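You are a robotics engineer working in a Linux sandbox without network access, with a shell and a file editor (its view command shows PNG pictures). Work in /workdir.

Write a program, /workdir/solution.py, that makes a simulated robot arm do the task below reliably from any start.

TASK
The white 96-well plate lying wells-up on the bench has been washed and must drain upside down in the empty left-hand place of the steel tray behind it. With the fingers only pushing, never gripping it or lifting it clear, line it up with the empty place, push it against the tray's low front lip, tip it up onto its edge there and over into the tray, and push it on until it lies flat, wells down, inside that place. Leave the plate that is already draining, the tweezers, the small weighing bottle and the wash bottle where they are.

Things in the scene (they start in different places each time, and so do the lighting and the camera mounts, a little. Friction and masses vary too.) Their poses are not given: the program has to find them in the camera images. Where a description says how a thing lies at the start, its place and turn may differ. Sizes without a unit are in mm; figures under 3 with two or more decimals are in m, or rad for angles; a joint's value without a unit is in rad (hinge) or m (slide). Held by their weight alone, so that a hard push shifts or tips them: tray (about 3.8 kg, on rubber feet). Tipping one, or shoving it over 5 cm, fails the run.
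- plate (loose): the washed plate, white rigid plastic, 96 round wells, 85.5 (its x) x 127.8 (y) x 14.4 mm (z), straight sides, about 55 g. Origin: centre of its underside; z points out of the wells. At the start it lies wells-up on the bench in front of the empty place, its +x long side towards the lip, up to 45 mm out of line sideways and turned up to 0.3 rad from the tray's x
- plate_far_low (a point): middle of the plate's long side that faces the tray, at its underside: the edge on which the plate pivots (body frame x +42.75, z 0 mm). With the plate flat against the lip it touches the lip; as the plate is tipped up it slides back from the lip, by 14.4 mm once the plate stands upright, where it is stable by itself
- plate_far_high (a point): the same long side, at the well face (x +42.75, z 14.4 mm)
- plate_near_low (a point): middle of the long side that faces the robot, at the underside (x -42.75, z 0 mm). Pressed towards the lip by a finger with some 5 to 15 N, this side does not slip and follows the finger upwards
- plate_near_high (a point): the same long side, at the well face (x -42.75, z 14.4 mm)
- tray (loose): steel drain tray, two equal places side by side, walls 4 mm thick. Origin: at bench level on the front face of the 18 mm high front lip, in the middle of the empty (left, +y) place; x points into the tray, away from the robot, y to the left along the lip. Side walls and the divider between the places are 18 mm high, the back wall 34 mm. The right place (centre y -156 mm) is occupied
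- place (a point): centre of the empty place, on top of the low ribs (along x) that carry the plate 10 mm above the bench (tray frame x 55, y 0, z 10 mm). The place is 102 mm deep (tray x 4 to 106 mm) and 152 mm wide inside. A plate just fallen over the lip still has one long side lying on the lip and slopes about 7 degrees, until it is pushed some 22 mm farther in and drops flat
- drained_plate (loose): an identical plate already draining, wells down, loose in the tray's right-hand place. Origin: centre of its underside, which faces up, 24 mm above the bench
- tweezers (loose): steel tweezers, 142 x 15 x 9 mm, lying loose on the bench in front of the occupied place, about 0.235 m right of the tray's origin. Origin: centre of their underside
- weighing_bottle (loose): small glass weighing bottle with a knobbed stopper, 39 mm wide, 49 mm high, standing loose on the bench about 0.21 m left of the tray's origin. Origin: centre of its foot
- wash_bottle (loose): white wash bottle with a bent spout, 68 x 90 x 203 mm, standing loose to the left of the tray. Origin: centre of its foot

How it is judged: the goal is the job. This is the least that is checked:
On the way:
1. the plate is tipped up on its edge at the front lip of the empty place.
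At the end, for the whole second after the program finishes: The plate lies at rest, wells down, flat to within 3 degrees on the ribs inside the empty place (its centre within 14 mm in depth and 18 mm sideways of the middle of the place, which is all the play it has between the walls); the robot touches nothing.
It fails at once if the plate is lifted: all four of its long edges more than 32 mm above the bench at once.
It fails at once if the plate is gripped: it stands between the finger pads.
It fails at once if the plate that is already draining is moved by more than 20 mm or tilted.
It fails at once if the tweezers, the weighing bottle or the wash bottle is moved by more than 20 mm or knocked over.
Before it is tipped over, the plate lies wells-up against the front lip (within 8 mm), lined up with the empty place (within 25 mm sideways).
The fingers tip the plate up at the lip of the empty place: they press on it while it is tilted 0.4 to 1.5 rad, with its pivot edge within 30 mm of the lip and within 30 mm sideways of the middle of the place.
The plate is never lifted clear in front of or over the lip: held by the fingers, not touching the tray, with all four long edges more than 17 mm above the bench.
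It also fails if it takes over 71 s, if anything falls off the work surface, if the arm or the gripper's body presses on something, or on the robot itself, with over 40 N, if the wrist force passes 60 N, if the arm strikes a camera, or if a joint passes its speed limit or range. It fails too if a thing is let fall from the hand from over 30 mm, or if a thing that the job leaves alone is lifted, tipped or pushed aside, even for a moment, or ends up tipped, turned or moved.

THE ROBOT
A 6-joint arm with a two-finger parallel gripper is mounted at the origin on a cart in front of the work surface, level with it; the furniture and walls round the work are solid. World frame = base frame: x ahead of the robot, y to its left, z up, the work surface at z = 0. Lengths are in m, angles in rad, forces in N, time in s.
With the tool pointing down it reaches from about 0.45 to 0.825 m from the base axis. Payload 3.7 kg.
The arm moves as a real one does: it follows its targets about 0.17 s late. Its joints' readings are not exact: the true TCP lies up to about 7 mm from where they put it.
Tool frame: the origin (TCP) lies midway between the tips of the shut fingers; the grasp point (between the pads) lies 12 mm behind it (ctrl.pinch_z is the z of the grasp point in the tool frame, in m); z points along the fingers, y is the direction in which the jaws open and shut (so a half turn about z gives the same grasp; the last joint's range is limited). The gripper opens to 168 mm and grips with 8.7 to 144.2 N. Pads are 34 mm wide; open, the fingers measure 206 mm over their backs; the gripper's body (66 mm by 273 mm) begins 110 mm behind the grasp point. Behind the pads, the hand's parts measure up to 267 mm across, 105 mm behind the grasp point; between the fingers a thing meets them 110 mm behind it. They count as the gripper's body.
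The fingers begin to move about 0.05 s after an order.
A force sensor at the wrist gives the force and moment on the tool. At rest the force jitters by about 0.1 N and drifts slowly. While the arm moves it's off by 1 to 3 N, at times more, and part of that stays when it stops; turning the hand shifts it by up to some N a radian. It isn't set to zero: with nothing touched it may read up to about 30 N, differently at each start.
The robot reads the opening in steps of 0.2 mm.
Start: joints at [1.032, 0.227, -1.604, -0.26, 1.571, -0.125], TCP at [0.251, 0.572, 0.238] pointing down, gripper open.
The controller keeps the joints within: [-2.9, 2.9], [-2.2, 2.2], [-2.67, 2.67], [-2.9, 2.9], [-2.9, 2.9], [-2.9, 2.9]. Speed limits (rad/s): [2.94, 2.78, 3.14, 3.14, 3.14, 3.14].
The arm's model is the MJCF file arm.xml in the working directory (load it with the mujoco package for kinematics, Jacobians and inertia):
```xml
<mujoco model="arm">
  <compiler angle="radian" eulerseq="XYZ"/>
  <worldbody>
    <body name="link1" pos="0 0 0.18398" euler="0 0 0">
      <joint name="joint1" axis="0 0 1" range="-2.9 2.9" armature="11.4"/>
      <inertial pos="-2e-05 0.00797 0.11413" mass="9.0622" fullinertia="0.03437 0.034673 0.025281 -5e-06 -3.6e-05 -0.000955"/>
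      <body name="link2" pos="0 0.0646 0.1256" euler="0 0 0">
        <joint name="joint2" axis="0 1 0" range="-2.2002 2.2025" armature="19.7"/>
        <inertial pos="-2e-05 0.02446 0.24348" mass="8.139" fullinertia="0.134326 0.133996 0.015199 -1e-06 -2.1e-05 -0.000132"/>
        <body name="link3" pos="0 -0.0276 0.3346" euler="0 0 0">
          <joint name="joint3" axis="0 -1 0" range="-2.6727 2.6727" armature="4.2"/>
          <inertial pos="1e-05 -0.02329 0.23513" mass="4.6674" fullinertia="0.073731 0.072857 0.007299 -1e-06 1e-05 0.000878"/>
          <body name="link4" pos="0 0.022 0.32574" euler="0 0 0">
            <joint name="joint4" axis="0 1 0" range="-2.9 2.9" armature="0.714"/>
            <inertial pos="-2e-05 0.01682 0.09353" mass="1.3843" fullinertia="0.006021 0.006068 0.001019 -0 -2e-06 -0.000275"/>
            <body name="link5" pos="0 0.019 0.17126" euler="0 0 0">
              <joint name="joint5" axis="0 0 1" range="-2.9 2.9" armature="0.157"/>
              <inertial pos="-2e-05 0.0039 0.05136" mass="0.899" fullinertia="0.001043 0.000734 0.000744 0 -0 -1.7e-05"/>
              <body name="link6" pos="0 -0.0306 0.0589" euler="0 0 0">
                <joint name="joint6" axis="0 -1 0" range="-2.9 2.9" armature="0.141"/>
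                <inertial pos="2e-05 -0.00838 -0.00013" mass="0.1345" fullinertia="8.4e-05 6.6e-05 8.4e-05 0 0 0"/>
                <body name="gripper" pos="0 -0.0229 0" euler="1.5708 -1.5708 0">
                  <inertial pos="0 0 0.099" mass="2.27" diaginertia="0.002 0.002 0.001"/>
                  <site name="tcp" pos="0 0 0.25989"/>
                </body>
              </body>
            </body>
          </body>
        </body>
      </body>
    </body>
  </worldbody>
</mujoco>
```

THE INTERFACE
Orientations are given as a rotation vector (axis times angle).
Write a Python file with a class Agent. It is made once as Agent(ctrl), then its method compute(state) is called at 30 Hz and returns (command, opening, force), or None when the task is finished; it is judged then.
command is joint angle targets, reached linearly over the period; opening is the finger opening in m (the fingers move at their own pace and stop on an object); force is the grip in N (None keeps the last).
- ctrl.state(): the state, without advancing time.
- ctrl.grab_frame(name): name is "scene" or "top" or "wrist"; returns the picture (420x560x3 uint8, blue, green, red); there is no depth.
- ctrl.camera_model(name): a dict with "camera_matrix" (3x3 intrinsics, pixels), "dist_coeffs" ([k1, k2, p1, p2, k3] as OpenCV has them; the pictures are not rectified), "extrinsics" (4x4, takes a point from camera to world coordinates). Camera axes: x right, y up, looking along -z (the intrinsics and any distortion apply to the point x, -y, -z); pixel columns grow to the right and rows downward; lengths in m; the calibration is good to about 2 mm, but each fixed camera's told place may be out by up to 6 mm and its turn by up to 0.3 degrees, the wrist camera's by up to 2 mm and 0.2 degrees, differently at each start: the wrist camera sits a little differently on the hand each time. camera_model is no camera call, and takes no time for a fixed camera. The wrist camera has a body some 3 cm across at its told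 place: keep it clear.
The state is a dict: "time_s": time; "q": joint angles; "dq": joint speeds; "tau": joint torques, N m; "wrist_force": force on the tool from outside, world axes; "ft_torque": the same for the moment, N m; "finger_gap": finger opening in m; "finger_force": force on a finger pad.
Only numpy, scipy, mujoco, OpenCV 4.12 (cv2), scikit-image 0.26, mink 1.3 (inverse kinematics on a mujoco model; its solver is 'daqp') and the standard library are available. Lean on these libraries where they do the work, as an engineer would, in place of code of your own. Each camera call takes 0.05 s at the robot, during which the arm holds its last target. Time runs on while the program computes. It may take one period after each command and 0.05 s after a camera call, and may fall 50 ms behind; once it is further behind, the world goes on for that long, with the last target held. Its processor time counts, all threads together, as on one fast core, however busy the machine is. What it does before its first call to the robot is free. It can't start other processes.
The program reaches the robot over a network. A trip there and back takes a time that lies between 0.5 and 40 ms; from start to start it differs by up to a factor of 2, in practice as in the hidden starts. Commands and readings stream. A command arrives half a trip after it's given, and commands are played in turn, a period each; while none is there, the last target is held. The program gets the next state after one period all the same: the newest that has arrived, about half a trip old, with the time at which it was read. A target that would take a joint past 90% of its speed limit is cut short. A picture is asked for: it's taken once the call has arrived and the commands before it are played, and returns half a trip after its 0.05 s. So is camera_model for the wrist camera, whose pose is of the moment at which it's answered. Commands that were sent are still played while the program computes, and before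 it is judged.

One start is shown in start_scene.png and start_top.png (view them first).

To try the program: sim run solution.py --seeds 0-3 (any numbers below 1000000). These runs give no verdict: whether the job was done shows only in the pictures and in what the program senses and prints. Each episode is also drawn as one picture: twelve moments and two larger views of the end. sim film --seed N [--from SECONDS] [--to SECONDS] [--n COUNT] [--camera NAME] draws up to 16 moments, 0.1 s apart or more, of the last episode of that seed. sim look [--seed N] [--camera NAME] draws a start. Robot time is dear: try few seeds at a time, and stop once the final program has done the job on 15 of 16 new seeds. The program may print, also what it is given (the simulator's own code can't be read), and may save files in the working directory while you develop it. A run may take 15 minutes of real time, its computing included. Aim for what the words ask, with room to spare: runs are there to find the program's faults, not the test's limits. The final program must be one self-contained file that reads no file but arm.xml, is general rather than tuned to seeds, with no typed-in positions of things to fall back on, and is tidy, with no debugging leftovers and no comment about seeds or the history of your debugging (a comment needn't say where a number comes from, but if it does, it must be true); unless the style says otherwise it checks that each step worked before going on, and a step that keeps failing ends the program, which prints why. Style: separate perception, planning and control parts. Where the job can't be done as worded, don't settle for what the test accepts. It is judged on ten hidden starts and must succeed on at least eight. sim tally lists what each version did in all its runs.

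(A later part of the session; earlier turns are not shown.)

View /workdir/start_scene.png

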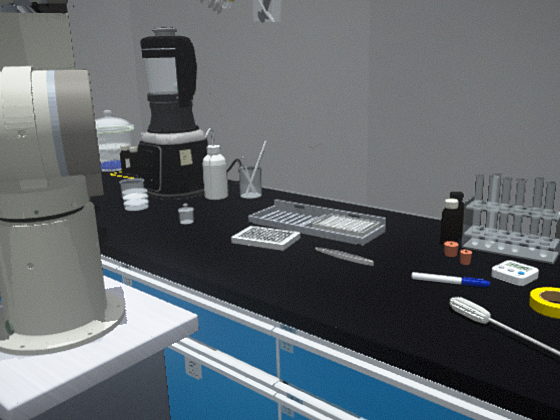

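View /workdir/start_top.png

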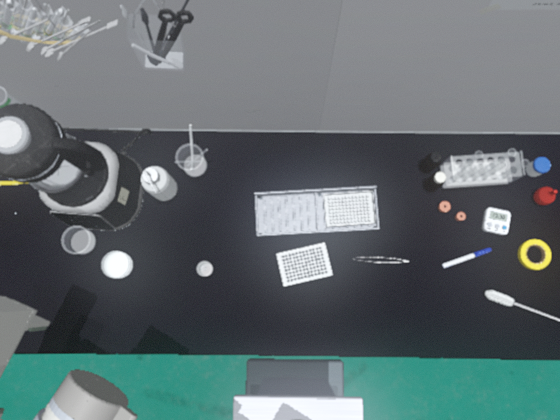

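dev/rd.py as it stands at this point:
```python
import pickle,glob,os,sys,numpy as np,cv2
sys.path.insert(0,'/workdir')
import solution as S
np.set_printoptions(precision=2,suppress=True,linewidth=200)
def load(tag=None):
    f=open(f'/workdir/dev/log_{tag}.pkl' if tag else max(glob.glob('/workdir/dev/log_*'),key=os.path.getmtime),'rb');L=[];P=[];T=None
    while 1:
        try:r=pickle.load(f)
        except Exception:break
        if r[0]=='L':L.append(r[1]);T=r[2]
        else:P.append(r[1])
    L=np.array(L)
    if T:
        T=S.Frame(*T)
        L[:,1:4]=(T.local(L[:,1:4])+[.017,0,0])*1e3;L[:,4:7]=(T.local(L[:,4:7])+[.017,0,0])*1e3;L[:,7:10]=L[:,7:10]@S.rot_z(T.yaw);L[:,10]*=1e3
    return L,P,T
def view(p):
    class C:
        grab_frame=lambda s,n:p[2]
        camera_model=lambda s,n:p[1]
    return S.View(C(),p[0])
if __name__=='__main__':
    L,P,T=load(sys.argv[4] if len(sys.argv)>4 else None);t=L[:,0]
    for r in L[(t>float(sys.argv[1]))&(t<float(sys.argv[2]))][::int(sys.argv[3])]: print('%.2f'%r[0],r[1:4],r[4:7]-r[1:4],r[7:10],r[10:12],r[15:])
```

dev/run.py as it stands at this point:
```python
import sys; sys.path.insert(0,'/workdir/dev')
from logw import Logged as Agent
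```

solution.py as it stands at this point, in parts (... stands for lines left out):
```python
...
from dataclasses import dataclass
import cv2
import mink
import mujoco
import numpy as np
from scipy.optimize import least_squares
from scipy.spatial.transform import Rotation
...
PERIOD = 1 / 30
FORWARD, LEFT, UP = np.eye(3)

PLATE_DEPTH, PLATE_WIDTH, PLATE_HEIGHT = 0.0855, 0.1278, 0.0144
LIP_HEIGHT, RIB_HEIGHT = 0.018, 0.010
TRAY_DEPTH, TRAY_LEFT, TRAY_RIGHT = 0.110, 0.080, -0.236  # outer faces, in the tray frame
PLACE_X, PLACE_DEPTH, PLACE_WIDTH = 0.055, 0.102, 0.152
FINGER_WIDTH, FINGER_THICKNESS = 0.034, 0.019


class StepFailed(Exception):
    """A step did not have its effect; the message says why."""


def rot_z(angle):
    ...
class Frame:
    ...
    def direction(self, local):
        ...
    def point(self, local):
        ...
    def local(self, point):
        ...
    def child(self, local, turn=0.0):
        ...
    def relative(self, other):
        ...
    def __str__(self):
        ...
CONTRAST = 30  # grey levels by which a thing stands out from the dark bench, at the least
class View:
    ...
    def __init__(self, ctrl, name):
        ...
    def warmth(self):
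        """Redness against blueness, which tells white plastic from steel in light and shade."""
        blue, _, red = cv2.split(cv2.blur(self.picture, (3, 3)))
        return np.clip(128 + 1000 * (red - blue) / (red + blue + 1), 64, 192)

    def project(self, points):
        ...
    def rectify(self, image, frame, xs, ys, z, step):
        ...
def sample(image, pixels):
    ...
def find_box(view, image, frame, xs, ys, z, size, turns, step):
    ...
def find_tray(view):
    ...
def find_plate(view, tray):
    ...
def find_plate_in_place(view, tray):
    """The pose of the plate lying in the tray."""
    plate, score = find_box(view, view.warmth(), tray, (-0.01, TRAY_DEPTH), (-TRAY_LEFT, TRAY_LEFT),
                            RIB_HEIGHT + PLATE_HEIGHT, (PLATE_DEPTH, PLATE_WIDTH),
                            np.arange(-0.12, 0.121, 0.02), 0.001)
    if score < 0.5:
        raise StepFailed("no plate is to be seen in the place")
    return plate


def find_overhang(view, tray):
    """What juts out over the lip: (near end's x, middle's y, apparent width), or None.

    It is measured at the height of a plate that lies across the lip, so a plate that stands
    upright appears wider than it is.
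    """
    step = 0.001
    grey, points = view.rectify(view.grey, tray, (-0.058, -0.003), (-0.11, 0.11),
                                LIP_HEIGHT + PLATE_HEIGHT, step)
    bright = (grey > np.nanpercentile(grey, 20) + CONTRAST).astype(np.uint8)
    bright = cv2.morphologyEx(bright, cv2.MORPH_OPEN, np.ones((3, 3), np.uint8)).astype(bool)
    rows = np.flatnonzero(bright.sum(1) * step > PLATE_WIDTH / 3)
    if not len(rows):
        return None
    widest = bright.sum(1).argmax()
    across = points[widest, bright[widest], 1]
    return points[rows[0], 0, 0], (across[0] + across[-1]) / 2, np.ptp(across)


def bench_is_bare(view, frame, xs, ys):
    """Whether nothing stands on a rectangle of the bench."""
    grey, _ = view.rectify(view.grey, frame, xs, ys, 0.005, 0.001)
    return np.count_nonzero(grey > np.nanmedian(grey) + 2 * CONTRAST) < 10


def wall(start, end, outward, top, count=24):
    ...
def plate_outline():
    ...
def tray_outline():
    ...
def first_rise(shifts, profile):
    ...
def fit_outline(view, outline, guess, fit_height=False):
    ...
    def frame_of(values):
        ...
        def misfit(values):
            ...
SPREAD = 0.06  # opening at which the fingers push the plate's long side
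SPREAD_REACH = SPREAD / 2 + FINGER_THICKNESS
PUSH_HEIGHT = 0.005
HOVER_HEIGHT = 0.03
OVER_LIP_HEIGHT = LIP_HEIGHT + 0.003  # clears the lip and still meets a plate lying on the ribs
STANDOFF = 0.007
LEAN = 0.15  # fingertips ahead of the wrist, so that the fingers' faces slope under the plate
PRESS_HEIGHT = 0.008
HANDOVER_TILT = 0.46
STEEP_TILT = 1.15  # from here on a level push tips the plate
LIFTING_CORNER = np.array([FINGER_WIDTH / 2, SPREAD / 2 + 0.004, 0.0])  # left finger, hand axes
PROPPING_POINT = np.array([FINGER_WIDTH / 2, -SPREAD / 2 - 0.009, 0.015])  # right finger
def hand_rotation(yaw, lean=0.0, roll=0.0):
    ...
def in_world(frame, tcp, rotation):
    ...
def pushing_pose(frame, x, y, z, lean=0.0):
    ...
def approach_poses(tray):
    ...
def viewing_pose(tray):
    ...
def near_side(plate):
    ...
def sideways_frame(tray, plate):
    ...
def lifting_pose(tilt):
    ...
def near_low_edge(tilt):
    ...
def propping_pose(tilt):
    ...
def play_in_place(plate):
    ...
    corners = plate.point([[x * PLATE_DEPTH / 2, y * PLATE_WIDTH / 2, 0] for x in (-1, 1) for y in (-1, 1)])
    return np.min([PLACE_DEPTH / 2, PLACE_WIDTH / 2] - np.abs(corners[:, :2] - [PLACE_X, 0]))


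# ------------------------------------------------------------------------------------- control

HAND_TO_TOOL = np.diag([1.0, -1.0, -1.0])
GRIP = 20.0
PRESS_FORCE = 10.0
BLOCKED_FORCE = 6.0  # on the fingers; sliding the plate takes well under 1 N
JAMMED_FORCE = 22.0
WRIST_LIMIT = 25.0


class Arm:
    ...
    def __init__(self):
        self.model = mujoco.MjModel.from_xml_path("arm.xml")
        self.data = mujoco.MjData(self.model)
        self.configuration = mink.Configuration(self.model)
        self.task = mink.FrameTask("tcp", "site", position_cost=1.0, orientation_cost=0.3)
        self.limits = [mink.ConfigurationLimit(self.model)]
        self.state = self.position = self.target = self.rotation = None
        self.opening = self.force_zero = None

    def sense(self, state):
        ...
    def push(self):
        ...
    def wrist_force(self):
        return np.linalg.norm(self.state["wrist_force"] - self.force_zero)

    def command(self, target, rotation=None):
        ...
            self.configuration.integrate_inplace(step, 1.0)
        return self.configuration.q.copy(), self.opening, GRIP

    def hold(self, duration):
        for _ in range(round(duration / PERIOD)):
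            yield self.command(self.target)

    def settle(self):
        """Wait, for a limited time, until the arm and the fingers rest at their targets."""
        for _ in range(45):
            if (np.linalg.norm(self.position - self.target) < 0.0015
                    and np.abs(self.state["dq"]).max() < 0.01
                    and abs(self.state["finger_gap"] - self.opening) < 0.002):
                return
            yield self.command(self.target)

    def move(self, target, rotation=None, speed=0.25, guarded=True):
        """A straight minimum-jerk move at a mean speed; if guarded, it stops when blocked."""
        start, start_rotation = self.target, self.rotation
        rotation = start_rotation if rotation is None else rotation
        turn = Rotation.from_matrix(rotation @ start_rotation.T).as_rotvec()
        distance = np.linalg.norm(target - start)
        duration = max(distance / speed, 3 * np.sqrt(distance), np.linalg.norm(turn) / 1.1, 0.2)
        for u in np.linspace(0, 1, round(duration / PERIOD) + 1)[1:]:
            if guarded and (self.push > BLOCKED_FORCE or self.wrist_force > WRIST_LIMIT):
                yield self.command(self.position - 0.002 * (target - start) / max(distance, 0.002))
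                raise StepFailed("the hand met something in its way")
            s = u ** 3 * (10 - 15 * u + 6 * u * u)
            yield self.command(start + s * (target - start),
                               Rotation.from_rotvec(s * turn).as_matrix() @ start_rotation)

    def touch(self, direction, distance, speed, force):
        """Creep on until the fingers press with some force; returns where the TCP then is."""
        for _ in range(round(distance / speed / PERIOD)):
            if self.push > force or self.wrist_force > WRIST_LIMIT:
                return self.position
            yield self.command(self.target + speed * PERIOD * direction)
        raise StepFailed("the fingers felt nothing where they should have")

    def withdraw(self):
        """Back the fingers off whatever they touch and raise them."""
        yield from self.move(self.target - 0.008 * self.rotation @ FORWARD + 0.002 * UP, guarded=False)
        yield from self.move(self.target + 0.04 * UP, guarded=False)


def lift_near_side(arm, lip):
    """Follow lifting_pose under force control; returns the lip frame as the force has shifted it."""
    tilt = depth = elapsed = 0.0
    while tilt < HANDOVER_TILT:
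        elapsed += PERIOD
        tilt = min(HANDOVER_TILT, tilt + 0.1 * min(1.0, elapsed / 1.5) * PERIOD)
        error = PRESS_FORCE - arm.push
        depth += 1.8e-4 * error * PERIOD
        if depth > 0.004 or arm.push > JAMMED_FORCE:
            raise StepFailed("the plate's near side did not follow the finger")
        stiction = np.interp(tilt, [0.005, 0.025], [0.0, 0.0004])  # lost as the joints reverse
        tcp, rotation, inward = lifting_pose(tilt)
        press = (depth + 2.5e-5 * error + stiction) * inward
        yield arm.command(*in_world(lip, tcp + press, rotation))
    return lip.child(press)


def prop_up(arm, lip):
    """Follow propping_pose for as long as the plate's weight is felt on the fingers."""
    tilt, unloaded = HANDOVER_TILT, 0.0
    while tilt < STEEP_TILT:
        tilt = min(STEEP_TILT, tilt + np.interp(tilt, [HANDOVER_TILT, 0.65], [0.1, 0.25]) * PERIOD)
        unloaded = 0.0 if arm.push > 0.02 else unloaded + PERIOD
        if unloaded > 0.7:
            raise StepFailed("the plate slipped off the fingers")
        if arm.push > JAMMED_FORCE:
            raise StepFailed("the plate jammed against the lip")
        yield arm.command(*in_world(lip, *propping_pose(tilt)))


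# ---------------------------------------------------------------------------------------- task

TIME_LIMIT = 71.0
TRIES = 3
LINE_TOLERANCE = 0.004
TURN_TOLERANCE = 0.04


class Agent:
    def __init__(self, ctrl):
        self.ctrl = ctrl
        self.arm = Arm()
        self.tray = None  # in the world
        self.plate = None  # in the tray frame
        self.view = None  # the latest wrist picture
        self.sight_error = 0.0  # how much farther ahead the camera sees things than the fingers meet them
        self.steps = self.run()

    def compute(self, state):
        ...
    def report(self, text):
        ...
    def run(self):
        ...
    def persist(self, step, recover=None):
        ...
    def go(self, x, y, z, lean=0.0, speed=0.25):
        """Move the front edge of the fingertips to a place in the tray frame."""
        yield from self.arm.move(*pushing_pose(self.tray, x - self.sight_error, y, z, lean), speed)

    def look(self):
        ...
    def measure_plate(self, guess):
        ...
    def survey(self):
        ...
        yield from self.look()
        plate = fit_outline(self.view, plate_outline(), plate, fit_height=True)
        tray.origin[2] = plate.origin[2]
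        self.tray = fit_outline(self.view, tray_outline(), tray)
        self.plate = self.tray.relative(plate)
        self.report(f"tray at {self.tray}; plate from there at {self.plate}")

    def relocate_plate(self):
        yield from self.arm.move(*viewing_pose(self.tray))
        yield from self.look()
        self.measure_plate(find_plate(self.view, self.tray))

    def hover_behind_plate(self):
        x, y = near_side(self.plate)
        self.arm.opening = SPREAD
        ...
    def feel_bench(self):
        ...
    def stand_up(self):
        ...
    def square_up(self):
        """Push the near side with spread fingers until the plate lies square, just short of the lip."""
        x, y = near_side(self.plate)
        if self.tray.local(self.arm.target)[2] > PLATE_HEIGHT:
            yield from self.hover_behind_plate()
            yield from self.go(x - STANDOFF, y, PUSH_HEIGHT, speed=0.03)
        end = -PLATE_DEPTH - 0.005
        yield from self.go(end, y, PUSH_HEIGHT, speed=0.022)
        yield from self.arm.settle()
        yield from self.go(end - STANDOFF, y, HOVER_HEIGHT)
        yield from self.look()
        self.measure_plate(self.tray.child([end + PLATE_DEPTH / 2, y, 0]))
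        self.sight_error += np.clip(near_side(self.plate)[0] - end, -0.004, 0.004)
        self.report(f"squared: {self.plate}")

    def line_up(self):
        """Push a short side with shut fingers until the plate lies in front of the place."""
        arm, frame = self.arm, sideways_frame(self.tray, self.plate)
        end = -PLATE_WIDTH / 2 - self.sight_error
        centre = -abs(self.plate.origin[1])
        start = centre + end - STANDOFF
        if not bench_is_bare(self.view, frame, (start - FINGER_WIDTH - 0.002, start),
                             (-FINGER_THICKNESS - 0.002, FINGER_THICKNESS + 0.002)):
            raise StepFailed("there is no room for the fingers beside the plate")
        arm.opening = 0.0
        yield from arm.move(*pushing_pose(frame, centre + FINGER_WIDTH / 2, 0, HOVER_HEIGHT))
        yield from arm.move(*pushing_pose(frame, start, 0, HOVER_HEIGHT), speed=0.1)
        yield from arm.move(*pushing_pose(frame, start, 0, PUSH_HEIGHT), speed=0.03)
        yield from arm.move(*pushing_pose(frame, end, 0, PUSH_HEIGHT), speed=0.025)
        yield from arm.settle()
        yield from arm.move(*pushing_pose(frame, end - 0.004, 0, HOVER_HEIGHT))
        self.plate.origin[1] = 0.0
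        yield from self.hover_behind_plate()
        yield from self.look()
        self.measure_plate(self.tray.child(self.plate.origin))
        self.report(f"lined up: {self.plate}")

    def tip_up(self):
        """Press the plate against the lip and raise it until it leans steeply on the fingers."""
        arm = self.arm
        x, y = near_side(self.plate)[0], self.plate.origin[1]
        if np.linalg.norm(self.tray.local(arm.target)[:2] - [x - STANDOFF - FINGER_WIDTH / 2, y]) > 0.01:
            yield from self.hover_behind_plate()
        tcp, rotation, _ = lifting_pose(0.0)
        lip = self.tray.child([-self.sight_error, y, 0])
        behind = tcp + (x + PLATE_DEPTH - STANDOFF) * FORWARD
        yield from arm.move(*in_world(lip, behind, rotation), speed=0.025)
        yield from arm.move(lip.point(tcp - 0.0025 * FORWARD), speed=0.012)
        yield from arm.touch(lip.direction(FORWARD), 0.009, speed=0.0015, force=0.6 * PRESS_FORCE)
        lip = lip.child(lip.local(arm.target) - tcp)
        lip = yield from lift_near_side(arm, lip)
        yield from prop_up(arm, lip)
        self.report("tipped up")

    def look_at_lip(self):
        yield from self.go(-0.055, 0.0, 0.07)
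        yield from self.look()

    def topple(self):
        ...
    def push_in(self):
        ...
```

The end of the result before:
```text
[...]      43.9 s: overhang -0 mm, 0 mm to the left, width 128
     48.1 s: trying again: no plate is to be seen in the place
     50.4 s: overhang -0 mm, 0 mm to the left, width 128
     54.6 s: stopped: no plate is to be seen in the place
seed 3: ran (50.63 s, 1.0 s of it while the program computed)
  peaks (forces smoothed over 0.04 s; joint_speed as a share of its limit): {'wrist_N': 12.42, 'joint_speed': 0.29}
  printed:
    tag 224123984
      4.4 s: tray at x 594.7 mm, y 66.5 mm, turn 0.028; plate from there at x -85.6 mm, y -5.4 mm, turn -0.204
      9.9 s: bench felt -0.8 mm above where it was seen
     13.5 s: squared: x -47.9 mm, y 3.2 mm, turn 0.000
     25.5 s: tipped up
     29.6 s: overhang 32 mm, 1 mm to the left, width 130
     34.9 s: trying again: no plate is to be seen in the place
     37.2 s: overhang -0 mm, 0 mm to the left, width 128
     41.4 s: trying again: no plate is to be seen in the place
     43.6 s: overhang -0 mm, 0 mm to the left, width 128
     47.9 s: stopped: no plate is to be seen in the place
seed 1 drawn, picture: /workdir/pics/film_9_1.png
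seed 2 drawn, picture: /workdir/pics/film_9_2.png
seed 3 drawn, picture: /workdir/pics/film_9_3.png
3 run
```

```bash
cd /workdir; python3 dev/rd.py 20 27.5 3 224124161; cd dev; python3 -c "
from rd import *
rows=[]
for t in (224124161,224124104,224123984):
    L,P,T=load(t);v=view(P[-1]);print(len(P),S.find_box(v,v.warmth(),T,(-.01,.11),(-.08,.08),.0244,(.0855,.1278),np.arange(-0.12, 0.121, 0.02), 0.001)[1])
    rows.append(np.hstack([P[-1][2],cv2.cvtColor(v.warmth().astype(np.uint8),8),P[-2 if t==224124161 else -6][2]]))
cv2.imwrite('a.png',np.vstack(rows))"
```

View /workdir/dev/a.png

View /workdir/pics/film_9_1.png

```text
20.03 [-92.01   3.6    5.46] [-4.35 -0.53  0.88] [-0.76 -0.01  0.13] [60.02  0.  ] [0.]
20.13 [-90.11   3.6    5.46] [-4.19 -0.5   0.8 ] [-0.63  0.41  0.23] [60.02  0.  ] [0.]
20.23 [-88.87   3.6    5.46] [-3.41 -0.14  0.45] [-0.13  0.72 -0.13] [60.02  0.  ] [0.]
20.33 [-88.37   3.6    5.46] [-2.1   0.17  0.17] [-0.87  0.39  0.03] [60.02  0.34] [0.]
20.43 [-88.28   3.6    5.46] [-0.86  0.31  0.08] [-0.44  0.73 -0.24] [60.02  0.31] [0.]
20.53 [-88.13   3.6    5.46] [-0.4   0.23  0.04] [-0.62  0.35  0.32] [60.02  0.28] [0.]
20.63 [-87.98   3.6    5.46] [-0.37  0.13  0.01] [-0.69  0.12  0.3 ] [60.02  0.25] [0.]
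20.73 [-87.83   3.6    5.46] [-0.37  0.05  0.01] [-0.78  0.1   0.52] [60.02  0.23] [0.]
20.83 [-87.68   3.6    5.46] [-0.36  0.01  0.01] [-0.94 -0.18  0.42] [60.02  0.24] [0.]
20.93 [-87.53   3.6    5.46] [-0.35 -0.    0.01] [-0.84 -0.02  0.31] [60.02  0.27] [0.]
21.03 [-87.38   3.6    5.46] [-0.35 -0.    0.  ] [-0.99  0.23  0.31] [60.02  0.28] [0.]
21.13 [-87.23   3.6    5.46] [-0.34 -0.    0.  ] [-0.9  0.2  0.4] [60.02  0.28] [0.]
21.23 [-87.08   3.6    5.46] [-0.34 -0.    0.  ] [-0.85  0.24  0.23] [60.02  0.28] [0.]
21.33 [-86.93   3.6    5.46] [-0.34 -0.    0.  ] [-0.78  0.25  0.42] [60.02  0.28] [0.]
21.43 [-86.78   3.6    5.46] [-0.34  0.   -0.  ] [-0.99  0.27  0.53] [60.02  0.28] [0.]
21.53 [-86.63   3.6    5.46] [-0.34 -0.    0.  ] [-1.09  0.28  0.54] [60.02  0.28] [0.]
21.63 [-86.48   3.6    5.46] [-0.34 -0.   -0.  ] [-0.59  0.06  0.57] [60.02  0.27] [0.]
21.73 [-86.33   3.6    5.46] [-0.34 -0.   -0.  ] [-0.81  0.02  0.6 ] [60.02  0.27] [0.]
21.83 [-86.18   3.6    5.46] [-0.34 -0.   -0.01] [-0.93  0.35  0.77] [60.02  0.38] [0.]
21.93 [-86.03   3.6    5.46] [-0.4  -0.01 -0.04] [-2.02  0.5   1.11] [60.02  0.84] [0.]
22.03 [-85.88   3.6    5.46] [-0.47 -0.03 -0.06] [-3.29  0.7   1.96] [60.02  1.5 ] [0.]
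22.13 [-85.73   3.6    5.46] [-0.53 -0.06 -0.09] [-4.75  0.8   3.35] [60.02  2.32] [0.]
22.23 [-85.52   3.6    5.47] [-0.66 -0.08 -0.12] [-6.66  0.73  5.03] [60.02  3.26] [0.]
22.33 [-85.52   3.6    5.52] [-0.61 -0.11 -0.21] [-8.33  0.99  6.57] [60.02  3.99] [0.]
22.43 [-85.56   3.6    5.64] [-0.53 -0.14 -0.37] [-9.81  1.05  7.81] [60.02  4.77] [0.]
22.53 [-85.56   3.61   5.81] [-0.54 -0.13 -0.58] [-9.55  1.08  8.02] [60.02  4.61] [0.]
22.63 [-85.45   3.61   6.03] [-0.69 -0.12 -0.88] [-7.51  0.18  5.9 ] [60.02  3.51] [0.]
22.73 [-85.29   3.62   6.32] [-0.91 -0.09 -1.28] [-5.52 -0.23  4.26] [60.02  2.55] [0.]
22.83 [-85.16   3.63   6.65] [-1.07 -0.09 -1.58] [-5.09 -0.23  3.19] [60.02  2.43] [0.]
22.93 [-84.99   3.64   7.05] [-1.28 -0.08 -1.83] [-4.38 -0.41 -0.08] [60.02  2.18] [0.]
23.03 [-84.9    3.65   7.5 ] [-1.31 -0.12 -1.89] [-6.43 -0.38 -0.2 ] [60.02  3.04] [0.]
23.13 [-84.88   3.67   8.  ] [-1.29 -0.19 -2.01] [-7.21 -0.56 -0.13] [60.02  3.39] [0.]
23.23 [-84.89   3.68   8.57] [-1.28 -0.24 -2.2 ] [-7.19 -0.81 -0.06] [60.02  3.56] [0.]
23.33 [-84.9    3.7    9.06] [-1.26 -0.32 -2.24] [-8.3  -0.63  0.04] [60.02  3.91] [0.]
23.43 [-84.88   3.72   9.5 ] [-1.25 -0.42 -2.15] [-8.26 -1.02 -0.27] [60.02  4.03] [0.]
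23.53 [-84.81   3.74   9.97] [-1.43 -0.11 -2.23] [-7.06 -1.04 -0.58] [60.02  3.47] [0.]
23.63 [-84.76   3.76  10.48] [-1.49  0.12 -2.32] [-7.68 -1.12 -0.59] [60.02  3.55] [0.]
23.73 [-84.72   3.79  11.02] [-1.49  0.03 -2.36] [-7.75 -0.98 -0.71] [60.02  3.65] [0.]
23.83 [-84.66   3.82  11.57] [-1.52 -0.04 -2.39] [-7.3  -1.59 -0.27] [60.02  3.63] [0.]
23.93 [-84.59   3.86  12.11] [-1.53 -0.11 -2.38] [-7.44 -1.23 -0.56] [60.02  3.65] [0.]
24.03 [-84.49   3.88  12.65] [-1.57 -0.15 -2.36] [-7.25 -1.16 -0.4 ] [60.02  3.68] [0.]
24.13 [-84.37   3.91  13.19] [-1.61 -0.18 -2.35] [-8.01 -1.16  0.06] [60.02  3.67] [0.]
24.23 [-84.26   3.94  13.73] [-1.63 -0.2  -2.35] [-7.85 -1.12  0.01] [60.02  3.68] [0.]
24.33 [-84.13   3.97  14.27] [-1.66 -0.26 -2.34] [-7.74 -1.87  0.06] [60.02  3.69] [0.]
24.43 [-83.99   4.    14.81] [-1.69 -0.34 -2.33] [-7.95 -1.57 -0.14] [60.02  3.72] [0.]
24.53 [-83.86   4.04  15.35] [-1.73 -0.43 -2.33] [-7.69 -1.46 -0.21] [60.02  3.77] [0.]
24.63 [-83.71   4.07  15.88] [-1.78 -0.52 -2.34] [-7.84 -1.56 -0.08] [60.02  3.83] [0.]
24.73 [-83.55   4.12  16.42] [-1.81 -0.56 -2.33] [-7.38 -1.37  0.17] [60.02  3.76] [0.]
24.83 [-83.37   4.16  16.95] [-1.8  -0.63 -2.29] [-7.61 -1.83 -0.  ] [60.02  3.6 ] [0.]
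24.93 [-83.19   4.21  17.48] [-1.8  -0.71 -2.26] [-7.06 -2.23  0.02] [60.02  3.51] [0.]
25.03 [-82.99   4.25  18.  ] [-1.81 -0.8  -2.23] [-6.82 -2.81  0.01] [60.02  3.43] [0.]
25.13 [-82.78   4.31  18.53] [-1.82 -0.88 -2.21] [-6.58 -2.59  0.29] [60.02  3.36] [0.]
25.23 [-82.56   4.36  19.05] [-1.83 -0.94 -2.19] [-6.9  -3.11  0.4 ] [60.02  3.29] [0.]
25.33 [-82.34   4.42  19.57] [-1.84 -1.   -2.18] [-6.65 -3.26  0.19] [60.02  3.24] [0.]
25.43 [-82.08   4.48  20.08] [-1.86 -1.02 -2.15] [-6.51 -3.9   0.32] [60.02  2.83] [0.]
25.53 [-81.82   4.54  20.59] [-1.79 -0.99 -2.09] [-5.62 -3.64 -0.54] [60.02  2.79] [0.]
25.63 [-81.38   4.6   21.05] [-1.32 -0.28 -1.68] [-0.53 -0.61 -0.23] [60.02  0.  ] [0.]
25.73 [-81.01   4.67  21.53] [-0.62  0.37 -1.16] [ 0.27 -0.23 -0.13] [60.02  0.  ] [0.]
25.83 [-80.64   4.74  22.  ] [-0.68  0.2  -1.07] [-0.03  0.16  0.31] [60.02  0.  ] [0.]
25.93 [-80.25   4.81  22.46] [-0.76  0.03 -1.08] [-0.07  0.4   0.08] [60.02  0.  ] [0.]
26.03 [-79.89   4.9   22.93] [-0.8  -0.1  -1.08] [-0.19 -0.31  0.04] [60.02  0.  ] [0.]
26.13 [-79.52   5.    23.38] [-0.81 -0.18 -1.05] [-0.71 -0.09 -0.65] [60.02  0.  ] [0.]
26.23 [-79.14   5.09  23.84] [-0.82 -0.21 -1.03] [ 0.13 -0.13 -0.48] [60.02  0.  ] [0.]
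26.33 [-78.75   5.19  24.28] [-0.85 -0.21 -1.03] [ 0.27  0.09 -0.23] [60.02  0.  ] [0.]
26.43 [-78.36   5.29  24.73] [-0.87 -0.22 -1.02] [-0.4  -0.35 -0.57] [60.02  0.  ] [0.]
26.53 [-77.96   5.39  25.17] [-0.89 -0.22 -1.01] [-0.74 -0.36 -0.55] [60.02  0.  ] [0.]
26.63 [-77.55   5.49  25.6 ] [-0.9  -0.23 -1.  ] [-0.4   0.11 -0.09] [60.02  0.  ] [0.]
26.73 [-77.14   5.6   26.03] [-0.92 -0.23 -0.99] [-0.67 -0.09  0.17] [60.02  0.  ] [0.]
26.83 [-77.82   5.71  26.25] [ 0.16 -0.23 -0.78] [-0.59  0.31  0.06] [60.02  0.  ] [0.]
26.93 [-82.72   6.11  26.75] [ 5.45 -0.63 -0.83] [-0.13  0.02 -0.07] [60.02  0.  ] [0.]
27.03 [-84.89   6.29  26.97] [ 7.16 -1.1  -0.51] [0.62 0.35 0.02] [60.02  0.  ] [0.]
27.13 [-84.89   6.29  28.39] [ 3.83 -0.71 -1.54] [-0.38 -0.36 -0.22] [60.02  0.  ] [0.]
27.23 [-84.89   6.29  35.37] [ 1.21 -0.52 -7.84] [-0.46 -0.    0.02] [60.02  0.  ] [0.]
27.33 [-84.89   6.29  46.97] [ -0.03  -0.01 -18.58] [ 0.26 -0.29 -0.79] [60.02  0.  ] [0.]
27.43 [-84.89   6.29  58.58] [ -1.86   1.35 -26.36] [-0.85  0.52 -2.17] [60.02  0.  ] [0.]
7 0.9689476
10 0.3758649
9 0.25380436
```

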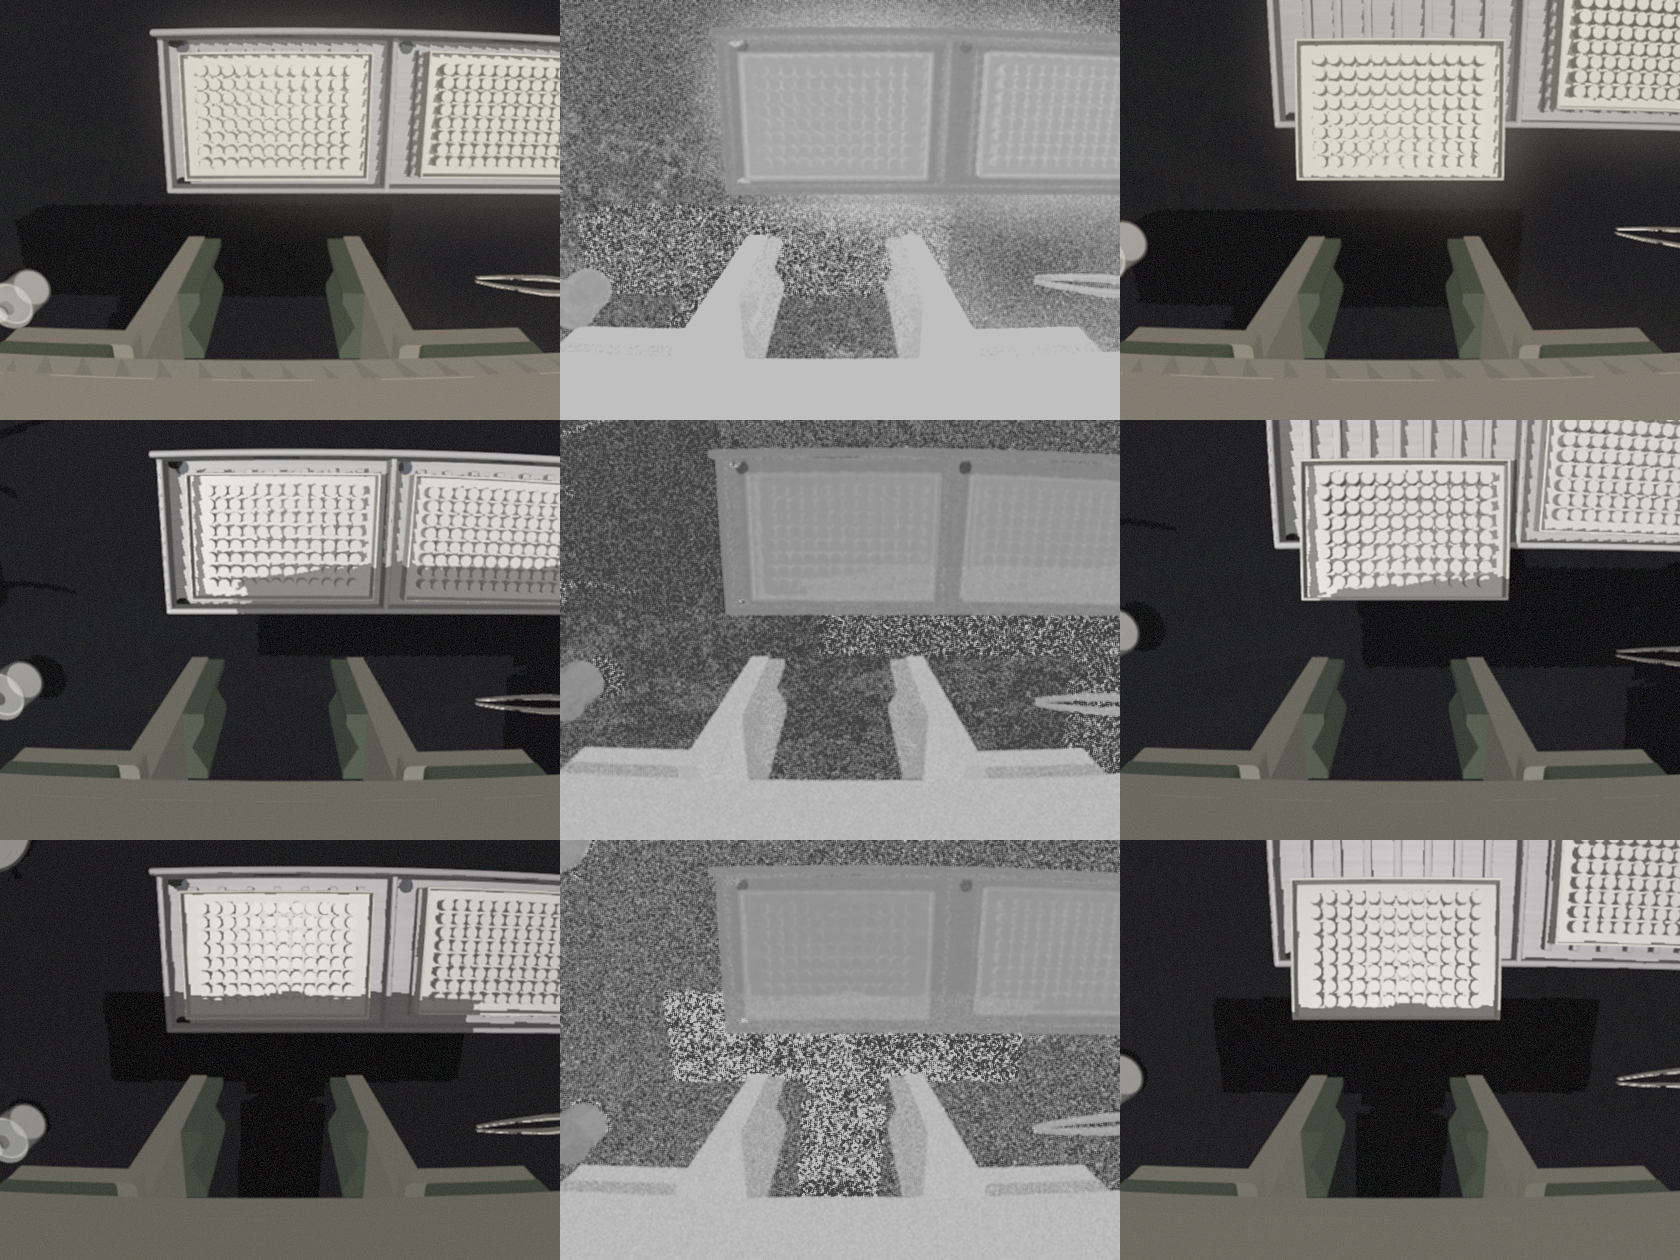

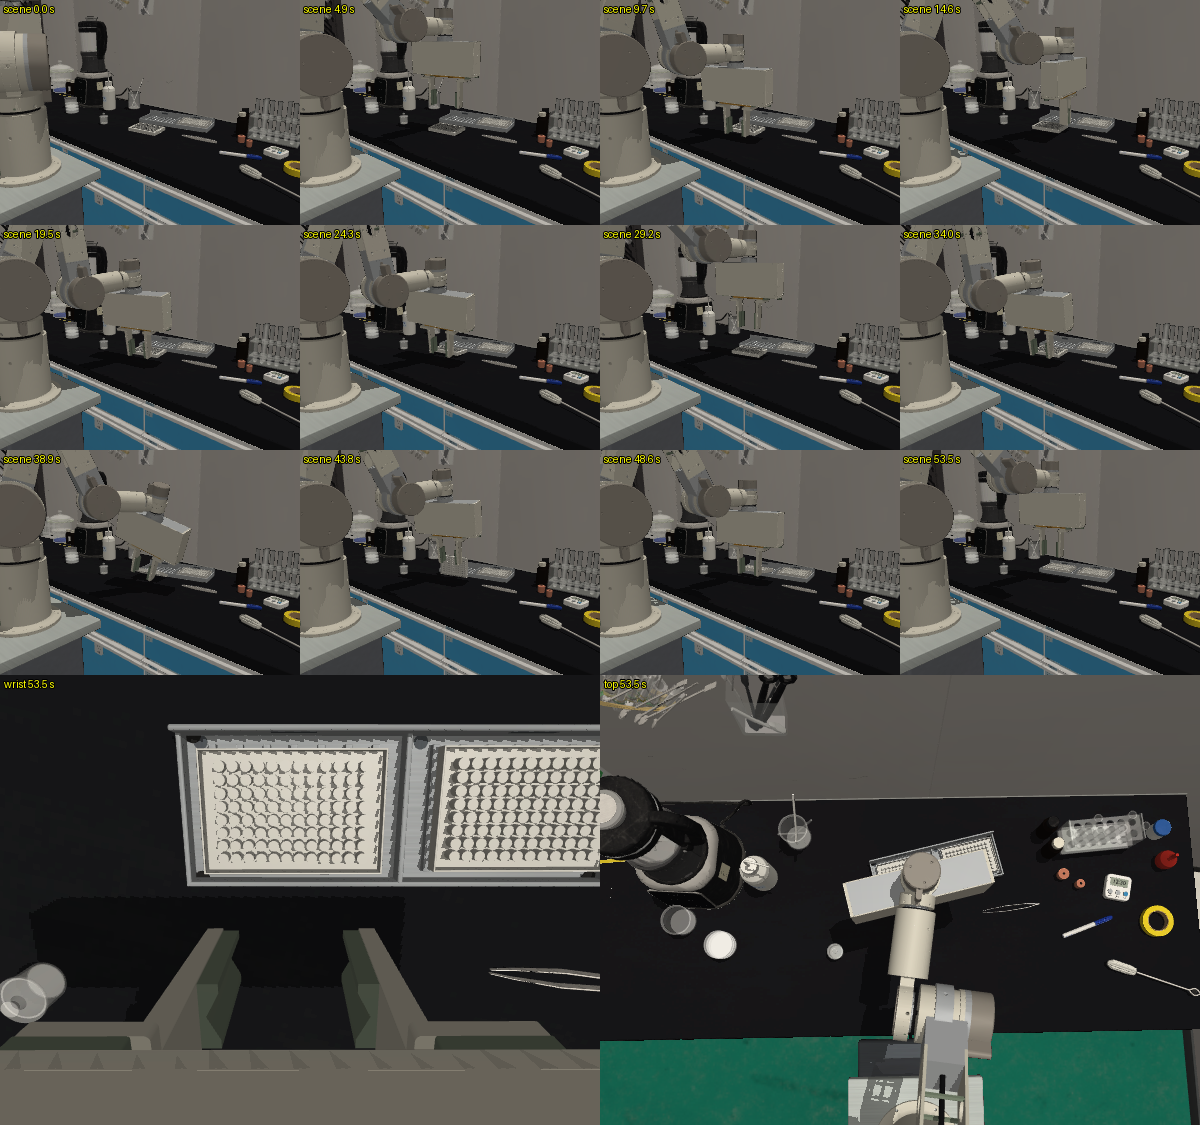

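```bash
cd /workdir; python3 - <<'E'
s=open('solution.py').read()
def rep(a,b,n=1):
    global s
    assert s.count(a)>=1,a
    s=s.replace(a,b)
rep('''        """Redness against blueness, which tells white plastic from steel in light and shade."""
        blue, _, red = cv2.split(cv2.blur(self.picture, (3, 3)))
        return np.clip(128 + 1000 * (red - blue) / (red + blue + 1), 64, 192)''','''        """Yellowness against blueness, which tells white plastic from steel in light and shade."""
        blue, green, red = cv2.split(cv2.blur(self.picture, (3, 3)))
        yellow = 0.75 * green + 0.25 * red
        return np.clip(128 + 1000 * (yellow - blue) / (yellow + blue + 1), 0, 255)''')
rep('''tray, (-0.01, TRAY_DEPTH), (-TRAY_LEFT, TRAY_LEFT),
                            RIB_HEIGHT + PLATE_HEIGHT, (PLATE_DEPTH, PLATE_WIDTH),
                            np.arange(-0.12, 0.121, 0.02), 0.001)
    if score < 0.5:''','''tray, (0.004, TRAY_DEPTH - 0.004),
                            (-PLACE_WIDTH / 2, PLACE_WIDTH / 2), RIB_HEIGHT + PLATE_HEIGHT,
                            (PLATE_DEPTH, PLATE_WIDTH), np.arange(-0.12, 0.121, 0.02), 0.001)
    if score < 0.4:''')
a=s.index('    step = 0.001\n    grey, points');b=s.index('def bench_is_bare')
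s=s[:a]+'''    step = 0.001
    grey, points = view.rectify(view.grey, tray, (-0.092, -0.004), (-0.1, 0.1),
                                LIP_HEIGHT + PLATE_HEIGHT, step)
    rises = grey[3:] - grey[:-3] > 1.5 * CONTRAST
    columns = np.flatnonzero(rises.any(0))
    if len(columns) * step < PLATE_WIDTH / 3:
        return None
    edge = points[rises.argmax(0)[columns] + 2, columns]
    return np.percentile(edge[:, 0], 10), np.median(edge[:, 1]), len(columns) * step


'''+s[b:]
rep("self.go(-0.055, 0.0, 0.07)","self.go(-0.09, 0.0, 0.075)")
# joint margin
rep('''        self.data = mujoco.MjData(self.model)
''','''        self.model.jnt_range += [JOINT_MARGIN, -JOINT_MARGIN]
        self.data = mujoco.MjData(self.model)
''')
rep("orientation_cost=0.3","orientation_cost=0.03")
rep("GRIP = 20.0\n","JOINT_MARGIN = 0.03\nGRIP = 20.0\n")
rep("PRESS_FORCE = 10.0","PRESS_FORCE = 11.0")
rep('''        return np.linalg.norm(self.state["wrist_force"] - self.force_zero)
''','''        return self.state["wrist_force"] - self.force_zero

    @property
    def overloaded(self):
        return np.linalg.norm(self.wrist_force) > WRIST_LIMIT
''')
rep("self.wrist_force > WRIST_LIMIT","self.overloaded")
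rep('''    def settle(self):''','''    def tare(self):
        readings = []
        for command in self.hold(0.3):
            readings.append(self.state["wrist_force"])
            yield command
        self.force_zero = np.mean(readings, axis=0)

    def settle(self):''')
a=s.index('def lift_near_side');b=s.index('def prop_up')
s=s[:a]+'''def lift_near_side(arm, lip):
    """Follow lifting_pose, pressing steadily and giving way sideways so that nothing slips.

    Returns the lip frame, shifted by what the force control has added to the path.
    """
    tilt = depth = drift = elapsed = 0.0
    while tilt < HANDOVER_TILT:
        elapsed += PERIOD
        tilt = min(HANDOVER_TILT, tilt + 0.08 * min(1.0, elapsed / 1.5) * PERIOD)
        error = PRESS_FORCE - arm.push
        depth += 2e-4 * error * PERIOD
        drift += 4e-4 * (arm.wrist_force @ lip.direction(LEFT)) * PERIOD
        if depth > 0.005 or arm.push > JAMMED_FORCE:
            raise StepFailed("the plate's near side did not follow the finger")
        stiction = np.interp(tilt, [0.005, 0.025], [0.0, 0.0004])  # travel lost as joints reverse
        tcp, rotation, inward = lifting_pose(tilt)
        shift = (depth + 2.5e-5 * error + stiction) * inward + drift * LEFT
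        yield arm.command(*in_world(lip, tcp + shift, rotation))
    return lip.child(shift)


'''+s[b:]
rep("[0.1, 0.25]) * PERIOD","[0.08, 0.25]) * PERIOD")
rep("LINE_TOLERANCE = 0.004","LINE_TOLERANCE = 0.005")
rep('''        self.sight_error = 0.0  # how much farther ahead the camera sees things than the fingers meet them
        self.steps = self.run()
''','''        self.sight_error = np.zeros(3)  # where things are seen, less where the fingers meet them
        self.steps = self.run()

    @property
    def felt_tray(self):
        """The tray frame in which to move the fingers."""
        return self.tray.child(-self.sight_error)
''')
rep("pushing_pose(self.tray, x - self.sight_error, y, z, lean)","pushing_pose(self.felt_tray, x, y, z, lean)")
rep("self.sight_error += np.clip","self.sight_error[0] += np.clip")
rep('''sideways_frame(self.tray, self.plate)
        end = -PLATE_WIDTH / 2 - self.sight_error
''','''sideways_frame(self.felt_tray, self.plate)
        end = -PLATE_WIDTH / 2
''')
rep('''        if not bench_is_bare(self.view, frame, (start - FINGER_WIDTH - 0.002, start),
                             (-FINGER_THICKNESS - 0.002, FINGER_THICKNESS + 0.002)):''','''        if not bench_is_bare(self.view, sideways_frame(self.tray, self.plate),
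                             (start - FINGER_WIDTH - 0.003, start),
                             (-FINGER_THICKNESS - 0.002, FINGER_THICKNESS + 0.002)):''')
rep('''        self.report(f"lined up''','''        self.sight_error[1] += np.clip(self.plate.origin[1], -0.004, 0.004)
        self.report(f"lined up''')
rep("self.tray.local(arm.target)[:2] - [x","self.felt_tray.local(arm.target)[:2] - [x")
rep("lip = self.tray.child([-self.sight_error, y, 0])","lip = self.felt_tray.child(y * LEFT)")
rep('''        yield from arm.touch(lip''','''        yield from arm.tare()
        yield from arm.touch(lip''')
rep('''    def relocate_plate(self):
''','''    def relocate_plate(self):
        self.arm.opening = FULL_OPENING
''')
rep("FINGER_WIDTH, FINGER_THICKNESS = 0.034, 0.019","FINGER_WIDTH, FINGER_THICKNESS, FULL_OPENING = 0.034, 0.019, 0.168")
open('solution.py','w').write(s)
E
cd dev; python3 -c "
from rd import *
for t in (224124161,224124104,224123984):
    L,P,T=load(t)
    for k in (-1,-2 if t==224124161 else -6):
        v=view(P[k]);b,sc=S.find_box(v,v.warmth(),T,(.004,.106),(-.076,.076),.0244,(.0855,.1278),np.arange(-0.12, 0.121, 0.02), 0.001);print(k,T.relative(b),sc,S.find_overhang(v,T))
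    v=view(P[1]);b,sc=S.find_box(v,v.warmth(),T,(.004,.106),(-.076,.076),.0244,(.0855,.1278),np.arange(-0.12, 0.121, 0.02), 0.001);print('empty',T.relative(b),sc)
"; cd ..; sim run dev/run.py --seeds 1,4,5,6
```

```text
-1 x 54.0 mm, y 2.0 mm, turn 0.000 0.9802186 None
-2 x 33.0 mm, y -13.0 mm, turn 0.000 0.483164 (np.float64(-0.031999999999999945), np.float64(-0.0009999999999999176), 0.131)
empty x 54.0 mm, y -76.0 mm, turn 0.000 0.036714703
-1 x 54.0 mm, y -4.0 mm, turn 0.000 0.94381183 None
-6 x 33.0 mm, y -13.0 mm, turn 0.000 0.4873326 (np.float64(-0.031999999999999945), np.float64(-0.004499999999999921), 0.13)
empty x 46.0 mm, y -13.0 mm, turn 0.000 0.25454545
-1 x 54.0 mm, y 1.0 mm, turn 0.000 0.89943177 None
-6 x 32.0 mm, y -13.0 mm, turn 0.000 0.47739902 (np.float64(-0.032999999999999946), np.float64(0.0010000000000000842), 0.131)
empty x 4.0 mm, y 2.0 mm, turn -0.080 0.026449678
seed 1: ran (37.91 s, 0.62 s of it while the program computed)
  peaks (forces smoothed over 0.04 s; joint_speed as a share of its limit): {'wrist_N': 14.39, 'joint_speed': 0.29}
  printed:
    tag 224319510
      4.4 s: tray at x 574.3 mm, y -0.8 mm, turn 0.213; plate from there at x -81.5 mm, y -6.3 mm, turn -0.053
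      9.3 s: bench felt 0.3 mm above where it was seen
     12.4 s: squared: x -48.7 mm, y -4.3 mm, turn 0.002
     26.4 s: tipped up
     30.6 s: overhang 32 mm, -8 mm to the left, width 131
     36.4 s: plate in the tray at x 54.0 mm, y -5.0 mm, turn 0.000
     36.4 s: done
seed 4: ran (39.81 s, 0.8 s of it while the program computed)
  peaks (forces smoothed over 0.04 s; joint_speed as a share of its limit): {'wrist_N': 13.0, 'joint_speed': 0.27}
  printed:
    tag 224327973
      4.2 s: tray at x 599.1 mm, y 61.9 mm, turn -0.221; plate from there at x -75.1 mm, y -10.7 mm, turn -0.193
      8.2 s: bench felt 2.0 mm above where it was seen
     11.3 s: trying again: an outline does not fit the picture
     28.2 s: tipped up
     32.5 s: overhang 33 mm, -6 mm to the left, width 130
     38.3 s: plate in the tray at x 54.0 mm, y -4.0 mm, turn 0.000
     38.3 s: done
seed 5: ran (56.1 s, 1.08 s of it while the program computed)
  peaks (forces smoothed over 0.04 s; joint_speed as a share of its limit): {'wrist_N': 13.84, 'joint_speed': 0.31}
  printed:
    tag 224327970
      4.4 s: tray at x 572.5 mm, y -2.1 mm, turn -0.122; plate from there at x -86.5 mm, y -10.0 mm, turn -0.272
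      9.1 s: bench felt 0.7 mm above where it was seen
     12.9 s: trying again: an outline does not fit the picture
     28.8 s: tipped up
     33.1 s: overhang 32 mm, -0 mm to the left, width 130
     38.9 s: trying again: no plate is to be seen in the place
     41.2 s: overhang -0 mm, 0 mm to the left, width 128
     46.1 s: trying again: no plate is to be seen in the place
     48.5 s: overhang -0 mm, 0 mm to the left, width 128
     53.3 s: stopped: no plate is to be seen in the place
seed 6: ran (44.53 s, 0.73 s of it while the program computed)
  peaks (forces smoothed over 0.04 s; joint_speed as a share of its limit): {'wrist_N': 13.02, 'joint_speed': 0.7}
  printed:
    tag 224328195
      4.6 s: tray at x 593.5 mm, y -38.5 mm, turn -0.075; plate from there at x -67.1 mm, y 12.1 mm, turn -0.102
     10.2 s: bench felt -1.3 mm above where it was seen
     12.8 s: squared: x -48.5 mm, y 16.0 mm, turn 0.001
     19.5 s: lined up: x -48.1 mm, y -0.1 mm, turn 0.000
     32.9 s: tipped up
     37.1 s: overhang 33 mm, -2 mm to the left, width 132
     43.0 s: plate in the tray at x 55.0 mm, y -2.0 mm, turn -0.020
     43.0 s: done
seed 1 drawn, picture: /workdir/pics/film_13_1.png
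seed 4 drawn, picture: /workdir/pics/film_13_4.png
seed 5 drawn, picture: /workdir/pics/film_13_5.png
seed 6 drawn, picture: /workdir/pics/film_13_6.png
4 run
```

```bash
cd /workdir/dev; cat > summ.py <<'E'
from rd import *
for t in sys.argv[1:]:
    L,P,T=load(t);f=L[:,11]*2
    i=np.flatnonzero((f>3)&(L[:,0]>12));a,b=i[0],i[-1]
    print(t,'push',f[a:b:10].round(1),'\n   Fy',L[a:b:10,8].round(1))
E
python3 summ.py 224319510 224327973 224327970 224328195; python3 -c "
from rd import *
rows=[]
for t in (224327973,224327970):
    L,P,T=load(t);v=view(P[-1])
    print(S.find_box(v,v.warmth(),T,(.004,.106),(-.076,.076),.0244,(.0855,.1278),np.arange(-0.12, 0.121, 0.02), 0.001)[1])
    rows.append(np.hstack([P[2][2],P[-1][2],cv2.cvtColor(v.warmth().astype(np.uint8),8)]))
cv2.imwrite('a.png',np.vstack(rows))"
```

View /workdir/dev/a.png

```text
224319510 push [ 3.4  8.8  7.3  4.8  7.2  7.3  8.   8.2  8.5  8.7  8.8  8.9  9.   9.1  9.3  9.4  9.7  9.9 10.1 10.4 10.6] 
   Fy [-0.3  0.6 -0.8 -1.  -1.1 -1.5 -1.4 -2.  -1.6 -1.8 -1.5 -1.5 -1.7 -2.1 -1.7 -1.6 -1.1 -1.1 -0.6 -0.2  0.6]
224327973 push [ 3.1  8.2  7.9  5.1  7.3 11.  10.7 10.5 10.4 10.3 10.3 10.6 10.9 11.1 10.5 10.1  9.8  9.7  9.6  9.7  9.8] 
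   Fy [-0.7 -2.  -1.  -0.3 -1.2 -2.  -1.4 -2.2 -1.7 -1.5 -1.  -1.1 -0.1 -0.6 -0.6  0.4  0.5  0.5  0.4  0.6  0. ]
224327970 push [ 3.2  9.3  6.9  4.8  7.5 12.7 11.5 11.  10.6 10.4 10.2 10.1  9.9  9.8  9.7  9.6  9.6  8.1  4.8  7.6  8.8] 
   Fy [ 0.1 -1.  -0.3 -0.3 -1.5 -2.4 -1.9 -2.  -1.3 -0.8 -0.5 -0.7 -0.4 -0.2  0.6  0.3  0.2  0.6 -0.   0.   0.2]
224328195 push [ 3.   8.6  7.5  4.8  7.4 11.4 11.5 10.9 10.5 10.2  9.3  5.3  6.4  7.4  8.2  8.8  9.3  9.6  9.9 10.2 10.5] 
   Fy [ 0.3 -0.2 -0.2 -0.4 -1.6 -2.5 -1.9 -1.7 -1.8 -1.9 -1.5 -1.  -0.9 -0.8 -0.  -0.4  0.2  0.1  0.2 -0.2  0.9]
0.99202096
0.3598083
```

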